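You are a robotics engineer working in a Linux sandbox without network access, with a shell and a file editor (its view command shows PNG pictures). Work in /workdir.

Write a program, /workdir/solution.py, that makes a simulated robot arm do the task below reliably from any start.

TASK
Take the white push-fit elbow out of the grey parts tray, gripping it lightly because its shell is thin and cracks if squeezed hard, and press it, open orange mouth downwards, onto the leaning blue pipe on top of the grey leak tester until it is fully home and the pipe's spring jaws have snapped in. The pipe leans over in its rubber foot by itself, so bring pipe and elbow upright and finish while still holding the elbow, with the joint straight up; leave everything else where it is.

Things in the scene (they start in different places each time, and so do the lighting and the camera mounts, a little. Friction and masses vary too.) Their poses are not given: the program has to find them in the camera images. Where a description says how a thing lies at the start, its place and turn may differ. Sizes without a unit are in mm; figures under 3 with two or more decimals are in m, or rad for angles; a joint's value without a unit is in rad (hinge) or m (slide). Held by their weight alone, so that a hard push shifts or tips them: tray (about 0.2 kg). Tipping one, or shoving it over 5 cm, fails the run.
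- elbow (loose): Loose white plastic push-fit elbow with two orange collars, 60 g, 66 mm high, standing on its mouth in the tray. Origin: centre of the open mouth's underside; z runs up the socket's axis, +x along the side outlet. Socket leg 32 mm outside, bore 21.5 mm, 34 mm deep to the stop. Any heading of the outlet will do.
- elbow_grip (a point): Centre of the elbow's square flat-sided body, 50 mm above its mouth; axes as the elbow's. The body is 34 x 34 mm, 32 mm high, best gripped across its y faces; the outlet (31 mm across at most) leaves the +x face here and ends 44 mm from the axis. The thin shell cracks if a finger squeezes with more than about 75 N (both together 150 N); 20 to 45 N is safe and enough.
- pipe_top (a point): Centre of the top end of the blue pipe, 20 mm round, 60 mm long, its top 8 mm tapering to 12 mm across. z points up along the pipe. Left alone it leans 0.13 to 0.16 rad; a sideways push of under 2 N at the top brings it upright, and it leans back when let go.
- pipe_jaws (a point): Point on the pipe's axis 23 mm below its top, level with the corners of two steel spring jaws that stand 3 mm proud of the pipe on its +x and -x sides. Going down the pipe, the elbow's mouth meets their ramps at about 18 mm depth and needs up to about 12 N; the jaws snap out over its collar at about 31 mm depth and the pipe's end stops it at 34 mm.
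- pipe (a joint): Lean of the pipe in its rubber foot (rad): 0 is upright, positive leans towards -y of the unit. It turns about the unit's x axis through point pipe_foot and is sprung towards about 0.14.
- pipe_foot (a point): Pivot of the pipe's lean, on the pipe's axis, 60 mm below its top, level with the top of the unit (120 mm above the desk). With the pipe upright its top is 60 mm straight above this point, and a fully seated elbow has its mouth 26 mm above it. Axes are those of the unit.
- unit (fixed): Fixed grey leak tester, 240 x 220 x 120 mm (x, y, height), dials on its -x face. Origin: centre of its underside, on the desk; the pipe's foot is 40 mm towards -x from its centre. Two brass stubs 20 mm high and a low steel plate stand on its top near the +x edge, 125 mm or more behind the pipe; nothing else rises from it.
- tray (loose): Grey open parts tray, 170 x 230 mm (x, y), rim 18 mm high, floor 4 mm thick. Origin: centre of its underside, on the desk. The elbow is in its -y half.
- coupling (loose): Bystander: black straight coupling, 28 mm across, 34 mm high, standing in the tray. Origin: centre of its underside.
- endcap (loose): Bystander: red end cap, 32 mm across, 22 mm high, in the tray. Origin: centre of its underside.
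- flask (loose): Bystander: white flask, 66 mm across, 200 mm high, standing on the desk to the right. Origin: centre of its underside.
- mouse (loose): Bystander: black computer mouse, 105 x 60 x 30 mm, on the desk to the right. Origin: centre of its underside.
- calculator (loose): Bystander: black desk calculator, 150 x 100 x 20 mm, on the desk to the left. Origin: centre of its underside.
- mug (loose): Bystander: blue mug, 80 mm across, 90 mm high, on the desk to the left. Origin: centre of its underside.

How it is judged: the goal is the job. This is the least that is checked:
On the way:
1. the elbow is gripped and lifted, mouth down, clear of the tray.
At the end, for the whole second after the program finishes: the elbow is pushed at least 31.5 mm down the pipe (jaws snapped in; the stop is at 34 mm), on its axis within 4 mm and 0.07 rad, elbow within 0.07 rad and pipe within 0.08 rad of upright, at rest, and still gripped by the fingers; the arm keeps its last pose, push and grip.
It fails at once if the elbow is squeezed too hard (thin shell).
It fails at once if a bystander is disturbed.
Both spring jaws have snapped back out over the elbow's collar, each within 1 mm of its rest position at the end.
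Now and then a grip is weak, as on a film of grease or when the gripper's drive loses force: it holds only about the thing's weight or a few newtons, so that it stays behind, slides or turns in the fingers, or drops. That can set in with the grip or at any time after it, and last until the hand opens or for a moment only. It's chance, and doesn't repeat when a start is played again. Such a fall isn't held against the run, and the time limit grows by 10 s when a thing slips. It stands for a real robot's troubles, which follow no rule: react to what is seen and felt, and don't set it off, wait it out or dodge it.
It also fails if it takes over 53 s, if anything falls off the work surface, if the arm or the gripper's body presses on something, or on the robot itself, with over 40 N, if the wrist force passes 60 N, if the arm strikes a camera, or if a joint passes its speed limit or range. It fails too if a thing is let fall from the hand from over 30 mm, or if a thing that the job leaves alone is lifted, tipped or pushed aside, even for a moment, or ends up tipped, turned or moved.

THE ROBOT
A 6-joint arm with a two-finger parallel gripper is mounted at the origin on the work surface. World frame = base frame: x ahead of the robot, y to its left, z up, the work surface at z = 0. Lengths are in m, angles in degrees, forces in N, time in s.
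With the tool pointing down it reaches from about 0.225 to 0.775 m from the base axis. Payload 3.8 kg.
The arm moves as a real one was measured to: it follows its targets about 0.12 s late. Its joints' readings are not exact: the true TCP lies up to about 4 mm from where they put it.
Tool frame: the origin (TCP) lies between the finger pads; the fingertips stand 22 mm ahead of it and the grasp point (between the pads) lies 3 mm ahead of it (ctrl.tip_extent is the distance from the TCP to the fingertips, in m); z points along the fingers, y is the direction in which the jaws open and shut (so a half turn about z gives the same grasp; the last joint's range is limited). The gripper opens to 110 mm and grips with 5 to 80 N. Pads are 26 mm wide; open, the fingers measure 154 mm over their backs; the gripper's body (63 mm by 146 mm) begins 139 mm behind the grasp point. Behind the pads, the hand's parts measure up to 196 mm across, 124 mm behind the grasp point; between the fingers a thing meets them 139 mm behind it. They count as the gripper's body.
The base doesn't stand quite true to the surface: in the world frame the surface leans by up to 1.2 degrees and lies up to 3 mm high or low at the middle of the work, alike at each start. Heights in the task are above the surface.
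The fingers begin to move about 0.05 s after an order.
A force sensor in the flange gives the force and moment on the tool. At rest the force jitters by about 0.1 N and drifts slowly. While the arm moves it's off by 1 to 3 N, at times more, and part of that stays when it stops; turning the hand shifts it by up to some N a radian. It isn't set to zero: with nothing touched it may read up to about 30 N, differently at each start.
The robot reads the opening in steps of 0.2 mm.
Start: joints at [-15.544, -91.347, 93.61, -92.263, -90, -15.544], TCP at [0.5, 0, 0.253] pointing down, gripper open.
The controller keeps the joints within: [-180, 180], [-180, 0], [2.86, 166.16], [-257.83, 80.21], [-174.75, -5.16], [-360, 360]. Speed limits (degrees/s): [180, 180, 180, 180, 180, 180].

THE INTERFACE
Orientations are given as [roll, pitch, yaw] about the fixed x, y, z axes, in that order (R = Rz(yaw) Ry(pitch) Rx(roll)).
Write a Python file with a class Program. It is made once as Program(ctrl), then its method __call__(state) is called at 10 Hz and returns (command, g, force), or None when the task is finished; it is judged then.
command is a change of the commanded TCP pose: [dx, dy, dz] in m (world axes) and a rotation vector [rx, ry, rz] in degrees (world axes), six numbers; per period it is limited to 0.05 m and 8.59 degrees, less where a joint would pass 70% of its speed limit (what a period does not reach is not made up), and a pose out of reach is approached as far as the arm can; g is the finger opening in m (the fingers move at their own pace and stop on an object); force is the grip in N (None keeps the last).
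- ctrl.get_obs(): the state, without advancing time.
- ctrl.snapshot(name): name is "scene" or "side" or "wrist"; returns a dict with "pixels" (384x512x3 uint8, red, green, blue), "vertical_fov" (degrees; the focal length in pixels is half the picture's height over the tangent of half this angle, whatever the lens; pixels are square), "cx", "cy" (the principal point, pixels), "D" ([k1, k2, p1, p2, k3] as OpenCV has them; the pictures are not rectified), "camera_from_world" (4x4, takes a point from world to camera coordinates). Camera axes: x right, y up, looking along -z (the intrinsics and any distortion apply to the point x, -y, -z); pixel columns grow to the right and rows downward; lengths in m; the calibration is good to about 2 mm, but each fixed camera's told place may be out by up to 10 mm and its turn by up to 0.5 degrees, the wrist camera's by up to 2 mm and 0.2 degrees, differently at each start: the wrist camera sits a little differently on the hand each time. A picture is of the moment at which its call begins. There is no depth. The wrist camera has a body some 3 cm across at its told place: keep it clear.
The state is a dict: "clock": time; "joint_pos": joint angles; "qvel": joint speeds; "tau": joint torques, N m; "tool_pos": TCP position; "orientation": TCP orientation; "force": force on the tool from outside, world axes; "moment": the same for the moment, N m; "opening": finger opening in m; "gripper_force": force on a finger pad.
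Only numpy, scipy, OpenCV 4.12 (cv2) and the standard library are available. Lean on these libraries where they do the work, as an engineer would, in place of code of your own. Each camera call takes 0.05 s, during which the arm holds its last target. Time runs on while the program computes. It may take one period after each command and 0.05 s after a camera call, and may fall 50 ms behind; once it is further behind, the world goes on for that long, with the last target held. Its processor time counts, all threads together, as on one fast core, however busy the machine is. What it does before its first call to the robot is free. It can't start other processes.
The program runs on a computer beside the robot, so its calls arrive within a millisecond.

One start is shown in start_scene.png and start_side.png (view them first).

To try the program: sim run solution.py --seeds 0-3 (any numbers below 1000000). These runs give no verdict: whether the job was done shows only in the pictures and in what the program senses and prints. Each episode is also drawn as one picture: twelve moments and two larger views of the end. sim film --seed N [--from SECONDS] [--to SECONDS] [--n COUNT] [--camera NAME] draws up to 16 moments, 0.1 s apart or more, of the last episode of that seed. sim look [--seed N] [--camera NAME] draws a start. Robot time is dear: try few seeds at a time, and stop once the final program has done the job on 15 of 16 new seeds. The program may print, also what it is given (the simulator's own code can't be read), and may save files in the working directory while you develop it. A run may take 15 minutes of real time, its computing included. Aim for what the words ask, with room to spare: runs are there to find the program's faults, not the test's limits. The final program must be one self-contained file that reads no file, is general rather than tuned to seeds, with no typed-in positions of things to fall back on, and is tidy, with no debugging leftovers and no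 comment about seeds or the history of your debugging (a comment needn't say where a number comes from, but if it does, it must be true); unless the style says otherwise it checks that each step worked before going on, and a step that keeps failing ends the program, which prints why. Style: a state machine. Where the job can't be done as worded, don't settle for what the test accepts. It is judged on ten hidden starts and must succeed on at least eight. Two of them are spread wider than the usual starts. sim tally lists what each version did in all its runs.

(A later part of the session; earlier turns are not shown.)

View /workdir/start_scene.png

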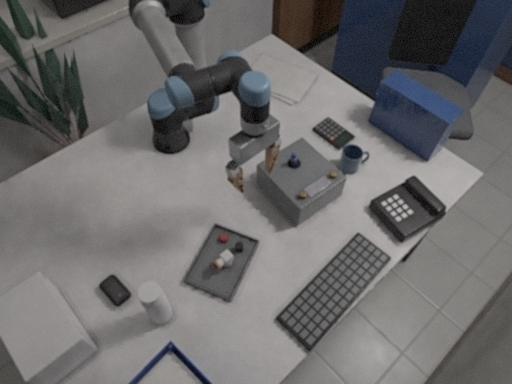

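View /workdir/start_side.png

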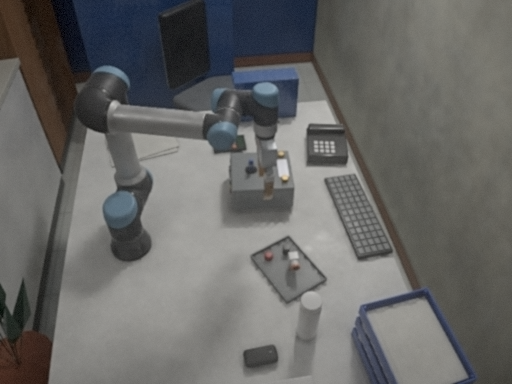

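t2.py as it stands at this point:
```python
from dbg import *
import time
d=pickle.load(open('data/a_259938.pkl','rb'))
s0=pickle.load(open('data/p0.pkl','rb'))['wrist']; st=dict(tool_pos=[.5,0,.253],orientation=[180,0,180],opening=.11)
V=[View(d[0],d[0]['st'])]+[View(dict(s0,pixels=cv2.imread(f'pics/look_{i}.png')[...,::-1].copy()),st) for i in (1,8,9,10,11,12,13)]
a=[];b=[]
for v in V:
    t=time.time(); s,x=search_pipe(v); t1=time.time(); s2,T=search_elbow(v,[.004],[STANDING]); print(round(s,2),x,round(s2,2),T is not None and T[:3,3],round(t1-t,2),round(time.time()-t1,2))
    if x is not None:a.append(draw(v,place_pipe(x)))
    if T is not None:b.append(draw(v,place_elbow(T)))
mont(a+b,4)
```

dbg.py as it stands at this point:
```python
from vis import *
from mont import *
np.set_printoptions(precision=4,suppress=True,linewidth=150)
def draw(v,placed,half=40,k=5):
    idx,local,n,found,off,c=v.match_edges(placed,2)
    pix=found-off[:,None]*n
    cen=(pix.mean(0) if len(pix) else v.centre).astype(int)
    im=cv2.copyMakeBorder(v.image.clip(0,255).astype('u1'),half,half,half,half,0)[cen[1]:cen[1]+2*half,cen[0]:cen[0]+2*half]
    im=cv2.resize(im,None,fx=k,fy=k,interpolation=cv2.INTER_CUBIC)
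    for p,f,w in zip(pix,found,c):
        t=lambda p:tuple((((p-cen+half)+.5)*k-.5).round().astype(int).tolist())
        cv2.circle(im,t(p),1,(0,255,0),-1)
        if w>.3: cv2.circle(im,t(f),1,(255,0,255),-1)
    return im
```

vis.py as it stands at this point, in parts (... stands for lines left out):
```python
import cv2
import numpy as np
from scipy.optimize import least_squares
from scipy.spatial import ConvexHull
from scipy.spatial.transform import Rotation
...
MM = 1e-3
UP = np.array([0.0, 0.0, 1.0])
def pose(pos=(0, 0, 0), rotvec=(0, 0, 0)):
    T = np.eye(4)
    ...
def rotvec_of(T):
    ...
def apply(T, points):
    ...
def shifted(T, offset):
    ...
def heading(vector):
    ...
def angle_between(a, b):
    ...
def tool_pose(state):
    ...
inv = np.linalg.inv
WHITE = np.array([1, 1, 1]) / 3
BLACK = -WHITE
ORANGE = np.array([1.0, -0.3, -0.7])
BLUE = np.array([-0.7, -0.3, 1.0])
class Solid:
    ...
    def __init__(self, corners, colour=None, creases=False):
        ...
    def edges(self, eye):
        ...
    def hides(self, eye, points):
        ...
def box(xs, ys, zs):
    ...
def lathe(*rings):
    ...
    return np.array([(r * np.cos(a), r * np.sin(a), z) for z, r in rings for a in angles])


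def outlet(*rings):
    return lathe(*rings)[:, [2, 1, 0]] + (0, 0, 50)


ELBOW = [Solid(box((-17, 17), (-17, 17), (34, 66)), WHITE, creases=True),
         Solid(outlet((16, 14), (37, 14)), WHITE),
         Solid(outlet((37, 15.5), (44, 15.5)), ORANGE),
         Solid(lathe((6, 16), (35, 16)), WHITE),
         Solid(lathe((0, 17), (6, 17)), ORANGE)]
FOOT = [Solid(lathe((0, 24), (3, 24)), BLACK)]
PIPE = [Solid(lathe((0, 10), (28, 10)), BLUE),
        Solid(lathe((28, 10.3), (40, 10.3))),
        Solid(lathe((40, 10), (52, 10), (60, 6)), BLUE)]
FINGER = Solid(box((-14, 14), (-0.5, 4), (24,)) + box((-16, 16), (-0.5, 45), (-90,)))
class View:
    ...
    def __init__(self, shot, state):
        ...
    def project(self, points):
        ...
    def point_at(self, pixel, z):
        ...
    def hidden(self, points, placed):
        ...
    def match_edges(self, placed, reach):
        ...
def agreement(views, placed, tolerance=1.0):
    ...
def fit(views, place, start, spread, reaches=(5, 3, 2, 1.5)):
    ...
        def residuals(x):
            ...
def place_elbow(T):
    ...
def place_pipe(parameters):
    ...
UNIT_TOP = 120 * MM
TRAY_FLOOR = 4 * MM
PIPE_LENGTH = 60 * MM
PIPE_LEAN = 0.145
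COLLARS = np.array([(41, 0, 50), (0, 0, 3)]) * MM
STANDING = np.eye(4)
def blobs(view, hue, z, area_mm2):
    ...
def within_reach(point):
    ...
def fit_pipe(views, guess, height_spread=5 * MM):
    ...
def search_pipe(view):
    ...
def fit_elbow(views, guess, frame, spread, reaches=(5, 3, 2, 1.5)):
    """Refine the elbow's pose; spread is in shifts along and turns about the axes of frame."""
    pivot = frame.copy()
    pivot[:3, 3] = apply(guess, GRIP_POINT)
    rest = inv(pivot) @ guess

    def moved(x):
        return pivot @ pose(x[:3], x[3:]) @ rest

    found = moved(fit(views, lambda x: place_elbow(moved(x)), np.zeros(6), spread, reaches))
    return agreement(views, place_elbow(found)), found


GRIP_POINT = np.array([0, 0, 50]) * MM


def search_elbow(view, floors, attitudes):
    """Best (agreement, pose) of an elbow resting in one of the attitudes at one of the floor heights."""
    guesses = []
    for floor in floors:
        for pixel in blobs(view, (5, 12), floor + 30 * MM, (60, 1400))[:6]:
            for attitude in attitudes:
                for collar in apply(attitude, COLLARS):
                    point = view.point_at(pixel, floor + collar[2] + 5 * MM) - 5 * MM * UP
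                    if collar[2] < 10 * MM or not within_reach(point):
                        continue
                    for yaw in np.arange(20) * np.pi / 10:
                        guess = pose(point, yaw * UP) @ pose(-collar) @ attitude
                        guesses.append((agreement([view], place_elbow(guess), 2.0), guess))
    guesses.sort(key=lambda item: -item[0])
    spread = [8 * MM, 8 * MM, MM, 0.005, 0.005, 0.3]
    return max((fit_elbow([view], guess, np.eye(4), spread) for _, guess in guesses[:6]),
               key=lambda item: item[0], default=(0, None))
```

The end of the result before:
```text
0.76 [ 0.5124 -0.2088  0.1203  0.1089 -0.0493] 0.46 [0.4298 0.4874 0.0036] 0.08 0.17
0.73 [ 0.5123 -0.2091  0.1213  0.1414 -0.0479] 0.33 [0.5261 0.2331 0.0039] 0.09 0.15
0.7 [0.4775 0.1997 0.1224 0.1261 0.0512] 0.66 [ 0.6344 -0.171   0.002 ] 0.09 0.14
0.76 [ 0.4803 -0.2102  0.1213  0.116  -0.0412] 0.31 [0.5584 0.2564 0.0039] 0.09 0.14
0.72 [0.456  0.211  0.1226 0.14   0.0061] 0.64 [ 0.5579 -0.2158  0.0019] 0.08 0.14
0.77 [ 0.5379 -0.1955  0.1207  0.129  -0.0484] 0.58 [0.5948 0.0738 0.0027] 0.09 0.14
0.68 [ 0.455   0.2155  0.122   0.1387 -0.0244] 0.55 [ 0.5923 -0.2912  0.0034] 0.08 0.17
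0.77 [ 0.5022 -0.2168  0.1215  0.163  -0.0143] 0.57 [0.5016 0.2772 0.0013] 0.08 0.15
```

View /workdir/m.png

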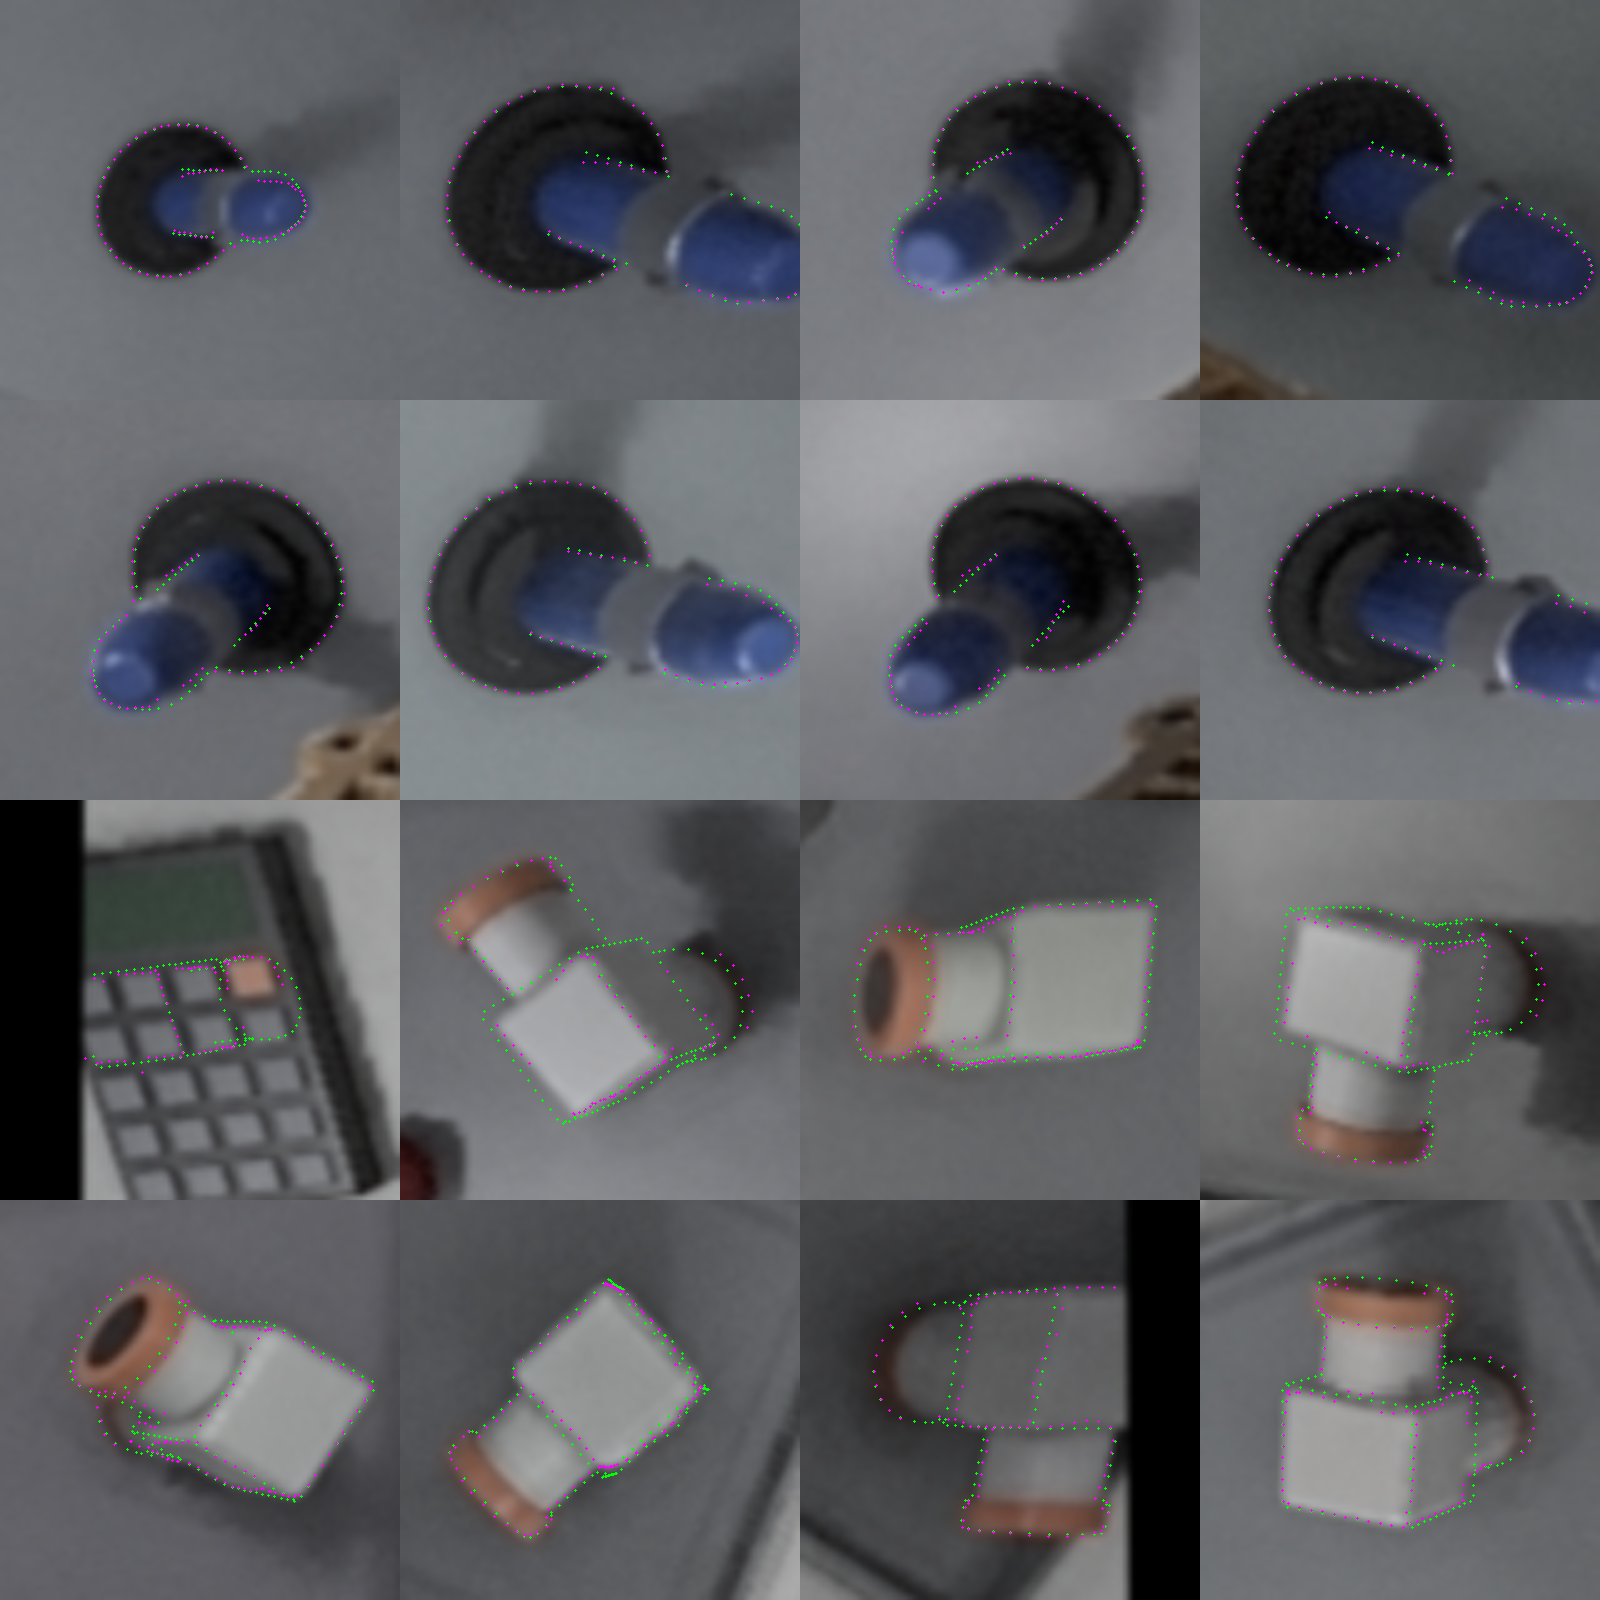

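```bash
cd /workdir; python3 - <<'E'
s=open('vis.py').read()
s=s.replace("box((-17, 17), (-17, 17), (34, 66))","box((-16.5, 16.5), (-16.5, 16.5), (34.5, 65.6))")
s=s.replace('''def search_elbow(''','''def elbow_skin():
    """Points on the elbow's outer surface (mm), their normals, and which of them are orange."""
    ring = lathe((0, 1))[::2]
    rows = [(radius * n + z * UP, n, z < 5) for z, radius in ((3, 17.5), (12, 16.5), (20, 16.5), (28, 16.5)) for n in ring]
    rows += [(radius * n + (x, 0, 50), n, x > 38) for x, radius in ((23, 14.5), (31, 14.5), (39.5, 16), (42, 16))
             for n in ring[:, ::-1]]
    for n, u, v in np.array([np.roll(np.eye(3), k, 0) * sign for k in range(3) for sign in (1, -1)]):
        rows += [(17.5 * n + a * u + b * v + 50 * UP, n, False) for a in (-12, -4, 4, 12) for b in (-12, -4, 4, 12)]
    points, normals, orange = map(np.array, zip(*rows))
    return points * MM, normals, orange


SKIN = elbow_skin()


def elbow_likeness(view, T):
    """0..1: are the collars orange, and the surfaces facing up evenly white, where pose T puts them?"""
    points, normals, orange = apply(T, SKIN[0]), SKIN[1] @ T[:3, :3].T, SKIN[2]
    towards = view.eye - points
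    seen = (normals * towards).sum(1) > 0.3 * np.linalg.norm(towards, axis=1)
    seen[seen] = ~view.hidden(points[seen], place_elbow(T) + view.fingers)
    lit = normals[:, 2] > 0.6
    if not (seen & orange).any() or not (seen & ~orange & lit).any():
        return 0.0
    colours = cv2.remap(view.image, view.project(points)[None].astype(np.float32), None, cv2.INTER_LINEAR)[0]
    grey = colours.mean(1) + 5
    warmth = colours @ ORANGE / grey
    is_orange = (warmth > 0.2) & (colours[:, 1] - colours[:, 2] > 0.04 * grey)
    white = seen & ~orange & lit
    even = (np.abs(np.log(grey / np.median(grey[white]))) < 0.2) & (np.abs(warmth) < 0.15)
    return is_orange[seen & orange].mean() * even[white].mean() ** 2


def elbow_score(views, T, tolerance=1.0):
    likeness = np.mean([elbow_likeness(view, T) for view in views])
    return likeness * agreement(views, place_elbow(T), tolerance) if likeness > 0.05 else 0.0


def search_elbow(''')
s=s.replace("return agreement(views, place_elbow(found)), found","return elbow_score(views, found), found")
s=s.replace("(agreement([view], place_elbow(guess), 2.0), guess)","(elbow_score([view], guess, 2.0), guess)")
open('vis.py','w').write(s)
E
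python3 t2.py
cat > ctl.py <<'E'


# ---------------------------------------------------------------- the job

PERIOD = 0.1
DOWN = pose(rotvec=(0, np.pi, 0))
SURVEY_SPOTS = [(0.42, 0, 0.42), (0.45, 0.22, 0.36), (0.45, -0.22, 0.36)]
CLEAR_HEIGHT = 0.245
GRIP_FORCE = 38.0
BODY_WIDTH = 34 * MM
FULL_DEPTH = 34 * MM
TOP_GRASP = inv(pose(GRIP_POINT + 3 * MM * UP, (np.pi, 0, 0)))


class GiveUp(Exception):
    pass


def pointing_down(position, yaw):
    return pose(position, yaw * UP) @ DOWN


def yaw_and_tilt(T):
    """Split the tool's attitude into a turn about the vertical and a tilt after it."""
    axis = np.cross(-UP, T[:3, 2])
    tilt = axis / (np.linalg.norm(axis) + 1e-12) * angle_between(-UP, T[:3, 2])
    return heading((pose(rotvec=-tilt) @ T @ inv(DOWN))[:3, 0]), tilt


class Program:
    def __init__(self, ctrl):
        self.ctrl = ctrl
        self.state = ctrl.get_obs()
        self.target = tool_pose(self.state)
        self.opening = 0.08
        self.zero = self.state["force"].copy()
        self.pipe = self.elbow = self.in_hand = None
        self.steps = self.machine()

    def __call__(self, state):
        self.state = state
        previous = self.target
        if next(self.steps, "finished") == "finished":
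            return None
        command = np.r_[self.target[:3, 3] - previous[:3, 3], np.degrees(rotvec_of(self.target @ inv(previous)))]
        return command, self.opening, GRIP_FORCE

    def machine(self):
        state = self.survey
        try:
            while state:
                self.say(state.__name__)
                state = yield from state()
        except GiveUp as reason:
            self.say(f"giving up: {reason}")

    def say(self, text):
        print(f"{self.state['clock']:5.1f} s  {text}")

    @property
    def tool(self):
        return tool_pose(self.state)

    @property
    def force(self):
        return self.state["force"] - self.zero

    def look(self):
        state = self.ctrl.get_obs()
        return View(self.ctrl.snapshot("wrist"), state)

    def wait(self, seconds):
        for _ in range(round(seconds / PERIOD)):
            yield

    def settle(self):
        yield from self.wait(0.2)
        for _ in range(5):
            if np.abs(self.state["qvel"]).max() < 0.6:
                break
            yield

    def tare(self):
        readings = []
        for _ in range(2):
            yield
            readings.append(self.state["force"])
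        self.zero = np.mean(readings, axis=0)

    def move(self, goal, speed=0.35, stop=None):
        start = self.target
        (yaw0, tilt0), (yaw1, tilt1) = yaw_and_tilt(start), yaw_and_tilt(goal)
        travel = goal[:3, 3] - start[:3, 3]
        turn = abs(yaw1 - yaw0) + np.linalg.norm(tilt1 - tilt0)
        cruise = int(np.ceil(max(np.linalg.norm(travel) / speed, turn / np.radians(75), 1e-6) / PERIOD))
        shares = np.convolve(np.ones(cruise) / cruise, np.ones(3) / 3).cumsum()
        for s in shares:
            self.target = (pose(start[:3, 3] + s * travel, tilt0 + s * (tilt1 - tilt0))
                           @ pointing_down((0, 0, 0), yaw0 + s * (yaw1 - yaw0)))
            yield
            if stop and stop():
                return False
        yield from self.settle()
        return True

    def survey(self):
        for spot in SURVEY_SPOTS:
            yield from self.move(pointing_down(spot, 0))
            view = self.look()
            if self.pipe is None:
                score, pipe = search_pipe(view)
                self.say(f"pipe {score:.2f} {pipe}")
                self.pipe = pipe if score > 0.5 else None
            if self.elbow is None:
                score, elbow = search_elbow(view, [TRAY_FLOOR], [STANDING])
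                self.say(f"elbow {score:.2f}")
                self.elbow = elbow if score > 0.25 else None
            if self.pipe is not None and self.elbow is not None:
                return self.measure_pipe
        raise GiveUp("not found")

    def measure_pipe(self):
        yaw = heading(self.pipe[3:])
        over = pointing_down(np.r_[self.pipe[:2], CLEAR_HEIGHT], yaw)
        views = []
        for offset in ((0.04, 0.07, 0), (0.04, -0.10, 0), (0, -0.005, 0)):
            yield from self.move(over @ pose(offset))
            views.append(self.look())
        score, self.pipe = fit_pipe(views, self.pipe)
        score, self.pipe = fit_pipe(views, self.pipe)
        self.say(f"pipe {score:.2f} {self.pipe} lean {np.linalg.norm(self.pipe[3:]):.3f}")
        return self.measure_elbow

    def measure_elbow(self):
        grasp = self.elbow @ inv(TOP_GRASP)
        over = pointing_down(np.r_[grasp[:2, 3], CLEAR_HEIGHT], yaw_and_tilt(grasp)[0])
        views = []
        for offset in ((0.02, 0.06, 0), (0.02, -0.09, 0)):
            yield from self.move(over @ pose(offset))
            views.append(self.look())
        spread = [8 * MM, 8 * MM, 5 * MM, 0.008, 0.008, 0.2]
        score, self.elbow = fit_elbow(views, self.elbow, np.eye(4), spread, (8, 5, 3, 2, 1.5))
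        self.say(f"elbow {score:.2f} {self.elbow[:3, 3]} {rotvec_of(self.elbow)}")
        grasp = self.elbow @ inv(TOP_GRASP)
        self.opening = 0.06
        yield from self.move(pointing_down(np.r_[grasp[:2, 3], CLEAR_HEIGHT], yaw_and_tilt(grasp)[0]))
        yield from self.move(pointing_down(grasp[:3, 3] + 0.05 * UP, yaw_and_tilt(grasp)[0]))
        views.append(self.look())
        score, self.elbow = fit_elbow(views, self.elbow, np.eye(4), spread)
        self.say(f"elbow {score:.2f} {self.elbow[:3, 3]} {rotvec_of(self.elbow)}")
        return self.grasp

    def grasp(self):
        grasp = self.elbow @ inv(TOP_GRASP)
        yield from self.tare()
        yield from self.move(grasp, 0.08)
        self.look()
        self.opening = 0.025
        yield from self.wait(1.0)
        self.in_hand = inv(self.tool) @ self.elbow
        self.measure_in_hand()
        yield from self.move(shifted(self.target, 0.03 * UP), 0.1)
        self.measure_in_hand()
        return self.carry

    def measure_in_hand(self):
        view = self.look()
        score, found = fit_elbow([view], view.tool @ self.in_hand, view.tool, [2 * MM, 2 * MM, 0.5 * MM, 0.005, 0.01, 0.02])
        self.in_hand = inv(view.tool) @ found
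        self.say(f"in hand {score:.2f} {apply(self.in_hand, GRIP_POINT) / MM} {rotvec_of(self.in_hand @ inv(TOP_GRASP))}")

    def on_pipe(self, depth, lean):
        """The tool pose that has the elbow upright, depth down the pipe, which leans by that share."""
        top = apply(pose(self.pipe[:3], lean * np.r_[self.pipe[3:], 0]), PIPE_LENGTH * UP)
        return pose(top - depth * UP, (heading(self.pipe[3:]) + np.pi) * UP) @ inv(self.in_hand)

    def carry(self):
        goal = self.on_pipe(-0.025, 1)
        yield from self.move(shifted(self.target, (goal[2, 3] - self.target[2, 3]) * UP))
        yield from self.move(goal)
        self.measure_in_hand()
        yield from self.move(self.on_pipe(-0.004, 1), 0.08)
        yield from self.tare()
        return self.press

    def press(self):
        depth = -0.004
        while depth < 0.037 and self.force[2] < 20:
            depth += (1 if depth < 0.028 else 0.3) * MM
            self.target = self.on_pipe(depth, np.interp(depth, (0.009, 0.017), (1, 0)))
            yield
            d = self.pipe[2] + PIPE_LENGTH - (self.tool @ self.in_hand)[2, 3]
            self.say(f"cmd {depth / MM:.1f} d {d / MM:.1f} F {pose(rotvec=-heading(self.pipe[3:]) * UP)[:3, :3] @ self.force} g {self.state['gripper_force']:.1f} {self.state['opening']:.4f}")
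        yield from self.wait(0.5)
        self.say(f"{self.force}")
        self.measure_in_hand()
E
cat > wrap.py <<'E'


# ---- development logging
import pickle, os
np.set_printoptions(precision=3, suppress=True, linewidth=150)
_Program = Program
class _Ctrl:
    def __init__(s, c): s.c = c; s.shots = []; s.tip_extent = c.tip_extent
    def get_obs(s): s.last = s.c.get_obs(); return s.last
    def snapshot(s, n):
        p = s.c.snapshot(n); s.shots.append(dict(p, st=s.last, tag=n)); return p
class Program(_Program):
    def __init__(s, c):
        s.trace = []; super().__init__(_Ctrl(c)); s.name = f"data/r_{len(os.listdir('data')):03d}_{os.getpid()}_{abs(int(s.state['force'][0]*100))}.pkl"
    def __call__(s, st):
        r = None
        try:
            r = super().__call__(st); s.trace.append(dict(st, target=s.target, in_hand=s.in_hand))
        finally:
            if r is None or st['clock'] > 52 and len(s.trace) % 20 == 0:
                pickle.dump(dict(shots=s.ctrl.shots, trace=s.trace, pipe=s.pipe), open(s.name, 'wb')); print(s.name)
        return r
E
cat vis.py ctl.py wrap.py > dev.py; sim run dev.py --seeds 0
```

```text
0.76 [ 0.5124 -0.2088  0.1203  0.1089 -0.0493] 0.33 [0.5267 0.2299 0.0038] 0.08 0.17
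0.73 [ 0.5123 -0.2091  0.1213  0.1414 -0.0479] 0.2 [0.5263 0.2324 0.0044] 0.09 0.14
0.7 [0.4775 0.1997 0.1224 0.1261 0.0512] 0.7 [ 0.6339 -0.1706  0.0028] 0.08 0.14
0.76 [ 0.4803 -0.2102  0.1213  0.116  -0.0412] 0.23 [0.5591 0.255  0.0032] 0.09 0.16
0.72 [0.456  0.211  0.1226 0.14   0.0061] 0.55 [ 0.5575 -0.2156  0.0029] 0.08 0.14
0.77 [ 0.5379 -0.1955  0.1207  0.129  -0.0484] 0.64 [0.595  0.0733 0.0035] 0.09 0.15
0.68 [ 0.455   0.2155  0.122   0.1387 -0.0244] 0.12 [ 0.511  -0.2909  0.0038] 0.08 0.17
0.77 [ 0.5022 -0.2168  0.1215  0.163  -0.0143] 0.47 [0.5014 0.277  0.0023] 0.08 0.15
seed 0: ran (25.46 s, 0.26 s of it while the program computed)
  peaks (forces smoothed over 0.04 s; joint_speed as a share of its limit): {'wrist_N': 7.06, 'joint_speed': 0.55}
  printed:
      0.0 s  survey
      1.1 s  pipe 0.77 [ 0.512 -0.209  0.12   0.111 -0.05 ]
      1.1 s  elbow 0.34
      1.1 s  measure_pipe
      4.5 s  pipe 0.74 [ 0.513 -0.207  0.124  0.122 -0.032] lean 0.126
      4.5 s  measure_elbow
      7.9 s  elbow 0.49 [0.529 0.228 0.009] [-0.007 -0.007  0.611]
      9.7 s  elbow 0.45 [0.529 0.228 0.009] [-0.003 -0.018  0.622]
      9.7 s  grasp
     12.2 s  in hand 0.08 [ 0.206 -0.359  2.717] [0.001 0.019 0.   ]
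     13.0 s  in hand 0.08 [ 0.094 -0.322  2.805] [ 0.003  0.023 -0.006]
     13.0 s  carry
     16.5 s  in hand 0.14 [ 0.974 -0.743  3.152] [0.005 0.002 0.001]
     17.4 s  press
     17.5 s  cmd -3.0 d -3.3 F [ 0.117 -0.479 -0.069] g 20.7 0.0329
     17.6 s  cmd -2.0 d -2.5 F [-0.49   0.295 -0.429] g 20.7 0.0329
     17.7 s  cmd -1.0 d -1.6 F [-0.642 -0.232 -0.338] g 20.7 0.0329
     17.8 s  cmd 0.0 d -0.6 F [-0.418  0.271 -0.109] g 20.7 0.0329
     17.9 s  cmd 1.0 d 0.4 F [-0.195  0.341 -0.351] g 20.7 0.0329
     18.0 s  cmd 2.0 d 1.4 F [0.083 0.107 0.33 ] g 20.7 0.0329
     18.1 s  cmd 3.0 d 2.4 F [0.201 0.25  0.229] g 20.7 0.0329
     18.2 s  cmd 4.0 d 3.4 F [-0.431 -0.114 -0.279] g 20.7 0.0329
     18.3 s  cmd 5.0 d 4.4 F [ 0.259 -0.512  0.207] g 20.7 0.0329
     18.4 s  cmd 6.0 d 5.4 F [ 0.228 -0.442  0.213] g 20.7 0.0329
     18.5 s  cmd 7.0 d 6.4 F [ 0.094 -0.146  0.488] g 20.7 0.0329
     18.6 s  cmd 8.0 d 7.4 F [-0.078 -0.214  0.185] g 20.7 0.0329
     18.7 s  cmd 9.0 d 8.4 F [-0.445  0.145  0.534] g 20.7 0.0329
     18.8 s  cmd 10.0 d 9.4 F [-0.288  0.311  0.564] g 20.7 0.0329
     18.9 s  cmd 11.0 d 10.3 F [ 0.375 -0.426  0.328] g 20.7 0.0329
     19.0 s  cmd 12.0 d 11.2 F [-0.339 -0.801 -0.071] g 20.7 0.0329
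     19.1 s  cmd 13.0 d 12.1 F [ 0.039 -0.733  0.361] g 20.7 0.0329
     19.2 s  cmd 14.0 d 13.1 F [-0.434 -0.493  0.171] g 20.7 0.0329
     19.3 s  cmd 15.0 d 14.0 F [-0.712 -0.919 -0.06 ] g 20.7 0.0329
     19.4 s  cmd 16.0 d 15.0 F [-0.65  -1.185  0.001] g 20.7 0.0329
     19.5 s  cmd 17.0 d 15.9 F [-0.168 -1.299  0.393] g 20.7 0.0329
     19.6 s  cmd 18.0 d 16.9 F [-0.034 -0.436  0.351] g 20.7 0.0329
     19.7 s  cmd 19.0 d 17.9 F [-0.453 -1.137  1.1  ] g 20.7 0.0329
     19.8 s  cmd 20.0 d 18.9 F [-0.088 -1.195  0.522] g 20.7 0.0329
     19.9 s  cmd 21.0 d 19.9 F [-0.325 -1.354  0.64 ] g 20.7 0.0329
     20.0 s  cmd 22.0 d 20.9 F [-0.57  -1.115  0.568] g 20.7 0.0329
     20.1 s  cmd 23.0 d 21.8 F [ 0.034 -1.288  2.485] g 20.7 0.0329
     20.2 s  cmd 24.0 d 22.6 F [-0.294 -1.147  2.968] g 20.7 0.0329
     20.3 s  cmd 25.0 d 23.6 F [-0.228 -1.172  2.762] g 20.7 0.0329
     20.4 s  cmd 26.0 d 24.6 F [-0.156 -1.383  2.807] g 20.7 0.0329
     20.5 s  cmd 27.0 d 25.7 F [ 0.456 -1.427  2.362] g 20.7 0.0329
     20.6 s  cmd 28.0 d 26.7 F [ 0.532 -1.183  2.571] g 20.7 0.0327
     20.7 s  cmd 28.3 d 27.6 F [ 0.358 -0.977  2.101] g 20.7 0.0327
     20.8 s  cmd 28.6 d 28.0 F [-0.147 -1.302  2.655] g 20.7 0.0327
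     20.9 s  cmd 28.9 d 28.4 F [ 0.019 -1.259  2.499] g 20.7 0.0327
     21.0 s  cmd 29.2 d 28.6 F [-0.23  -1.17   2.635] g 20.7 0.0327
     21.1 s  cmd 29.5 d 28.9 F [ 0.127 -1.425  2.931] g 20.7 0.0327
     21.2 s  cmd 29.8 d 29.2 F [-0.126 -1.339  2.844] g 20.7 0.0327
     21.3 s  cmd 30.1 d 29.5 F [-0.433 -1.217  2.577] g 20.7 0.0327
     21.4 s  cmd 30.4 d 29.9 F [-0.43  -0.72   3.278] g 20.7 0.0327
     21.5 s  cmd 30.7 d 30.1 F [-0.375 -0.761  2.643] g 20.7 0.0327
     21.6 s  cmd 31.0 d 30.4 F [-0.166 -0.914  2.36 ] g 20.7 0.0327
     21.7 s  cmd 31.3 d 30.8 F [-0.096 -0.956  2.242] g 20.7 0.0325
     21.8 s  cmd 31.6 d 31.0 F [ 0.067 -0.765  2.451] g 20.7 0.0325
     21.9 s  cmd 31.9 d 31.3 F [ 0.125 -0.976  2.874] g 20.7 0.0325
     22.0 s  cmd 32.2 d 31.6 F [-0.093 -0.777  2.777] g 20.7 0.0325
     22.1 s  cmd 32.5 d 31.9 F [ 0.008 -1.016  2.563] g 20.7 0.0325
     22.2 s  cmd 32.8 d 32.2 F [ 0.17  -1.019  2.394] g 20.7 0.0325
     22.3 s  cmd 33.1 d 32.6 F [-0.089 -0.913  2.5  ] g 20.7 0.0325
     22.4 s  cmd 33.4 d 32.8 F [ 0.134 -0.726  2.576] g 20.7 0.0325
     22.5 s  cmd 33.7 d 33.2 F [-0.124 -0.627  2.724] g 20.7 0.0325
     22.6 s  cmd 34.0 d 33.4 F [-0.384 -1.051  2.628] g 20.7 0.0325
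     22.7 s  cmd 34.3 d 33.7 F [ 0.406 -0.879  2.449] g 20.7 0.0325
     22.8 s  cmd 34.6 d 34.1 F [-0.339 -1.104  3.278] g 38.0 0.0315
     22.9 s  cmd 34.9 d 34.2 F [-0.579 -0.786  4.706] g 38.0 0.0315
     23.0 s  cmd 35.2 d 34.4 F [-0.745 -1.051  6.066] g 38.0 0.0315
     23.1 s  cmd 35.5 d 34.6 F [-0.416 -1.518  6.609] g 38.0 0.0315
     23.2 s  cmd 35.8 d 34.9 F [-0.662 -1.214  6.525] g 38.0 0.0315
     23.3 s  cmd 36.1 d 35.2 F [-0.809 -1.067  6.889] g 38.0 0.0315
     23.4 s  cmd 36.4 d 35.5 F [-0.879 -1.357  7.466] g 38.0 0.0315
     23.5 s  cmd 36.7 d 35.7 F [-0.767 -1.175  7.7  ] g 38.0 0.0315
     23.6 s  cmd 37.0 d 36.0 F [-0.583 -1.487  7.4  ] g 38.0 0.0315
     24.1 s  [-1.016 -1.357  7.447]
     24.1 s  in hand 0.08 [ 4.714 -2.81   3.019] [0.005 0.008 0.016]
    data/r_002_4697_539.pkl
seed 0 drawn, picture: /workdir/pics/film_5_0.png
1 run
```

```bash
cd /workdir; cat > t3.py <<'E'
from dbg import *
D=pickle.load(open(sys.argv[1],'rb'))
last=None
for t in D['trace']:
    k=(round(t['gripper_force'],1),round(t['opening']*1000,1))
    if k!=last: print(round(t['clock'],2),k,end='; ')
    last=k
ims=[]
for p in D['shots'][-6:]:
    ims.append(cv2.resize(p['pixels'][150:310,205:365],None,fx=3,fy=3,interpolation=cv2.INTER_CUBIC))
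mont(ims,3)
E
python3 t3.py data/r_002*
```

View /workdir/m.png

View /workdir/pics/film_5_0.png

```text
0.0 (0.0, 110.6); 0.1 (0.0, 101.5); 0.2 (0.0, 82.8); 0.3 (0.0, 80.4); 0.4 (0.0, 80.0); 8.06 (0.0, 71.1); 8.16 (0.0, 61.4); 8.26 (0.0, 60.2); 8.36 (0.0, 60.0); 11.26 (0.0, 50.9); 11.36 (38.0, 32.1); 11.56 (22.3, 32.7); 11.66 (20.8, 32.9); 11.76 (20.7, 32.9); 20.61 (20.7, 32.7); 21.71 (20.7, 32.5); 22.81 (38.0, 31.5);
```

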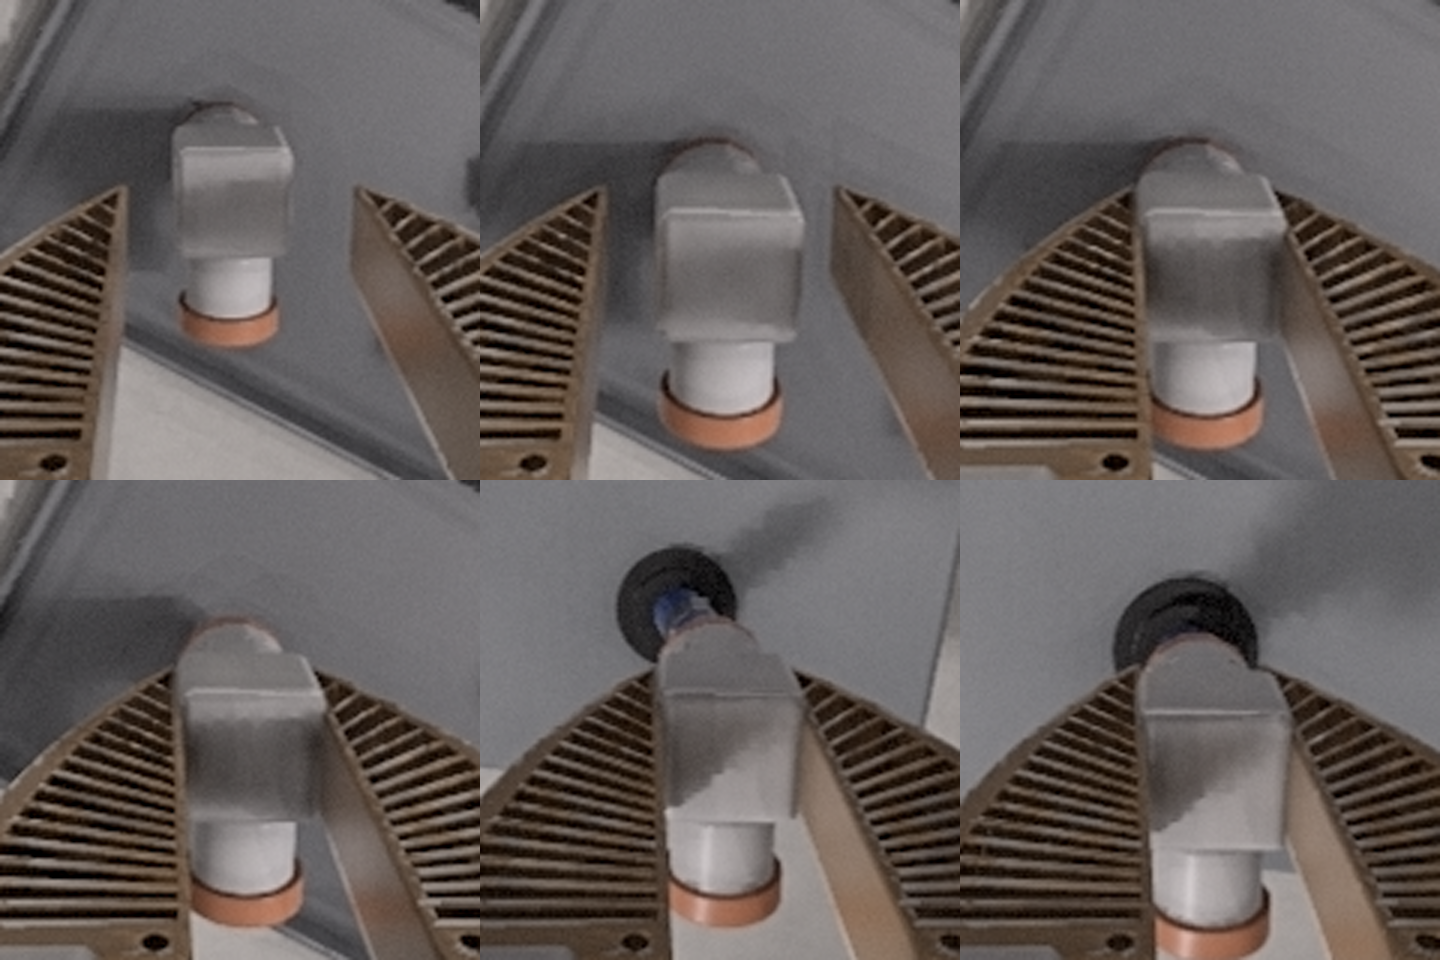

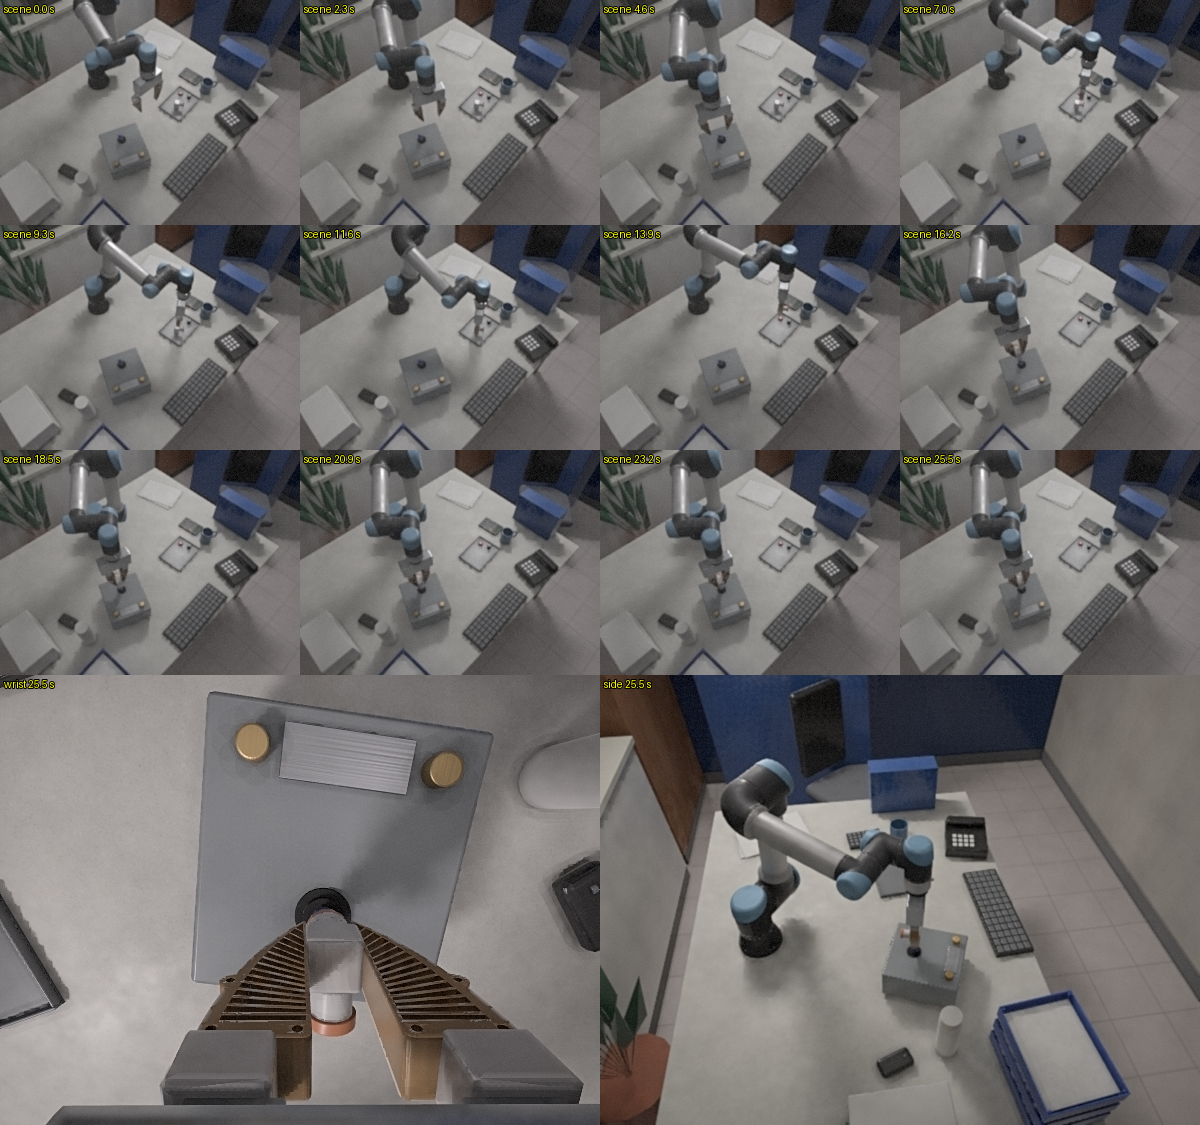

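```bash
cd /workdir; cat > t4.py <<'E'
from dbg import *
import glob,vis
D=pickle.load(open(glob.glob('data/r_002*')[0],'rb'))
V=[View(p,p['st']) for p in D['shots']]
d=pickle.load(open('data/a_259938.pkl','rb'))
P2=[View(p,p['st']) for p in d if p['tag']=='pipe']; E2=[View(p,p['st']) for p in d if p['tag']=='elbow']
U=Solid(box((-80,160),(-110,110),(-2,0)),BLACK)
ims=[]
for views,x in ((V[1:4],D['pipe']),(P2,np.array([0.5151,-0.2069,0.1233,0.1404,-0.0727]))):
    s,x=fit_pipe(views,x); print(s,x)
    pl=lambda y:[(U,pose(y[:3],np.r_[y[3:5],0])@pose(rotvec=(0,0,y[5])))]
    yaw=max(np.arange(-.7,.1,.02),key=lambda a:agreement(views,pl(np.r_[x[:3],0,0,a]),3))
    y=fit(views,pl,np.r_[x[:3],0,0,yaw],[.003,.003,.003,.02,.02,.05]); print('unit',y,agreement(views,pl(y)))
    ims+=[draw(v,pl(y),200,1) for v in views[:2]]
    for v in views:
        i,l,n,f,o,c=v.match_edges(place_pipe(x),2); print([round(np.average(o[i==k],weights=c[i==k]+1e-9),2) for k in (0,1,3) if (i==k).any()])
# elbow dimension fit
from scipy.optimize import minimize
def model(q):
    b,top,rt,c0,c1,rc,rl,rm,hm=q
    return [Solid(box((-b,b),(-b,b),(34.5,top)),WHITE,creases=True),Solid(outlet((16,rt),(c0,rt)),WHITE),Solid(outlet((c0,rc),(c1,rc)),ORANGE),Solid(lathe((hm,rl),(35,rl)),WHITE),Solid(lathe((0,rm),(hm,rm)),ORANGE)]
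T0=pose((.529,.228,.009),(0,0,.62)); T2=pose((0.5267,0.2261,0.0055),(0,0,.609))
sp=[.005,.005,.005,.008,.008,.1]
sets=[(V[4:8],T0),(E2,T2)]
q=np.array([16.5,65.6,14,37,44,15.5,16,17,6])
def sc(q):
    vis.ELBOW[:]=model(q); return sum(agreement(v,place_elbow(fit_elbow(v,T,np.eye(4),sp)[1]),.7) for v,T in sets)
for it in range(2):
  for k in range(len(q)):
    ds=np.array([-1,-.5,0,.5,1]); r=[sc(q+np.eye(9)[k]*e) for e in ds]; print(k,q[k],np.round(r,3)); q[k]+=ds[np.argmax(r)]
print(q); vis.ELBOW[:]=model(q)
for v,T in sets:
    T=fit_elbow(v,T,np.eye(4),sp)[1]; print(T[:3,3],rotvec_of(T)); ims+=[draw(w,place_elbow(T),50,4) for w in v]
mont(ims,4)
E
python3 t4.py
```

View /workdir/m.png

```text
0.7466937797120585 [ 0.513  -0.2073  0.1243  0.1215 -0.0325]
unit [ 0.5127 -0.2074  0.1185  0.0153 -0.006  -0.3851] 0.861398592645925
[np.float64(-0.06), np.float64(0.04), np.float64(-0.22)]
[np.float64(0.07), np.float64(-0.95), np.float64(-1.06)]
[np.float64(0.08), np.float64(0.08), np.float64(-0.58)]
0.7680442219002048 [ 0.5131 -0.2078  0.1239  0.1203 -0.031 ]
unit [ 0.5128 -0.2079  0.118   0.0131 -0.0039 -0.3848] 0.8996000381199288
[np.float64(-0.1), np.float64(-0.2), np.float64(-0.78)]
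[np.float64(0.16), np.float64(-0.17), np.float64(-0.53)]
[np.float64(0.0), np.float64(-1.14), np.float64(-0.34)]
[np.float64(-0.04), np.float64(0.03), np.float64(-0.48)]
0 16.5 [0.921 1.035 1.011 0.918 0.809]
1 65.6 [1.039 1.032 1.035 1.025 1.019]
2 14.0 [1.076 1.068 1.039 1.01  0.987]
3 37.0 [1.079 1.081 1.076 1.068 1.059]
4 44.0 [1.072 1.079 1.081 1.077 1.059]
5 15.5 [1.062 1.079 1.081 1.05  1.013]
6 16.0 [1.055 1.061 1.081 1.088 1.096]
7 17.0 [1.148 1.125 1.096 1.047 1.039]
8 6.0 [1.145 1.149 1.148 1.149 1.153]
0 16.0 [0.96  1.047 1.153 1.118 1.013]
1 64.6 [1.14  1.152 1.153 1.149 1.152]
2 13.0 [1.1   1.128 1.153 1.138 1.108]
3 36.5 [1.142 1.158 1.153 1.15  1.139]
4 44.0 [1.162 1.162 1.158 1.133 1.108]
5 15.5 [1.137 1.158 1.162 1.134 1.104]
6 17.0 [1.101 1.136 1.162 1.171 1.139]
7 16.0 [1.181 1.181 1.171 1.144 1.12 ]
8 7.0 [1.172 1.177 1.181 1.178 1.182]
[16.  64.6 13.  36.  43.  15.5 17.5 15.5  8. ]
[0.5295 0.2305 0.0118] [ 0.0318 -0.0432  0.6199]
[0.5257 0.2276 0.0106] [0.0027 0.0044 0.5889]
```

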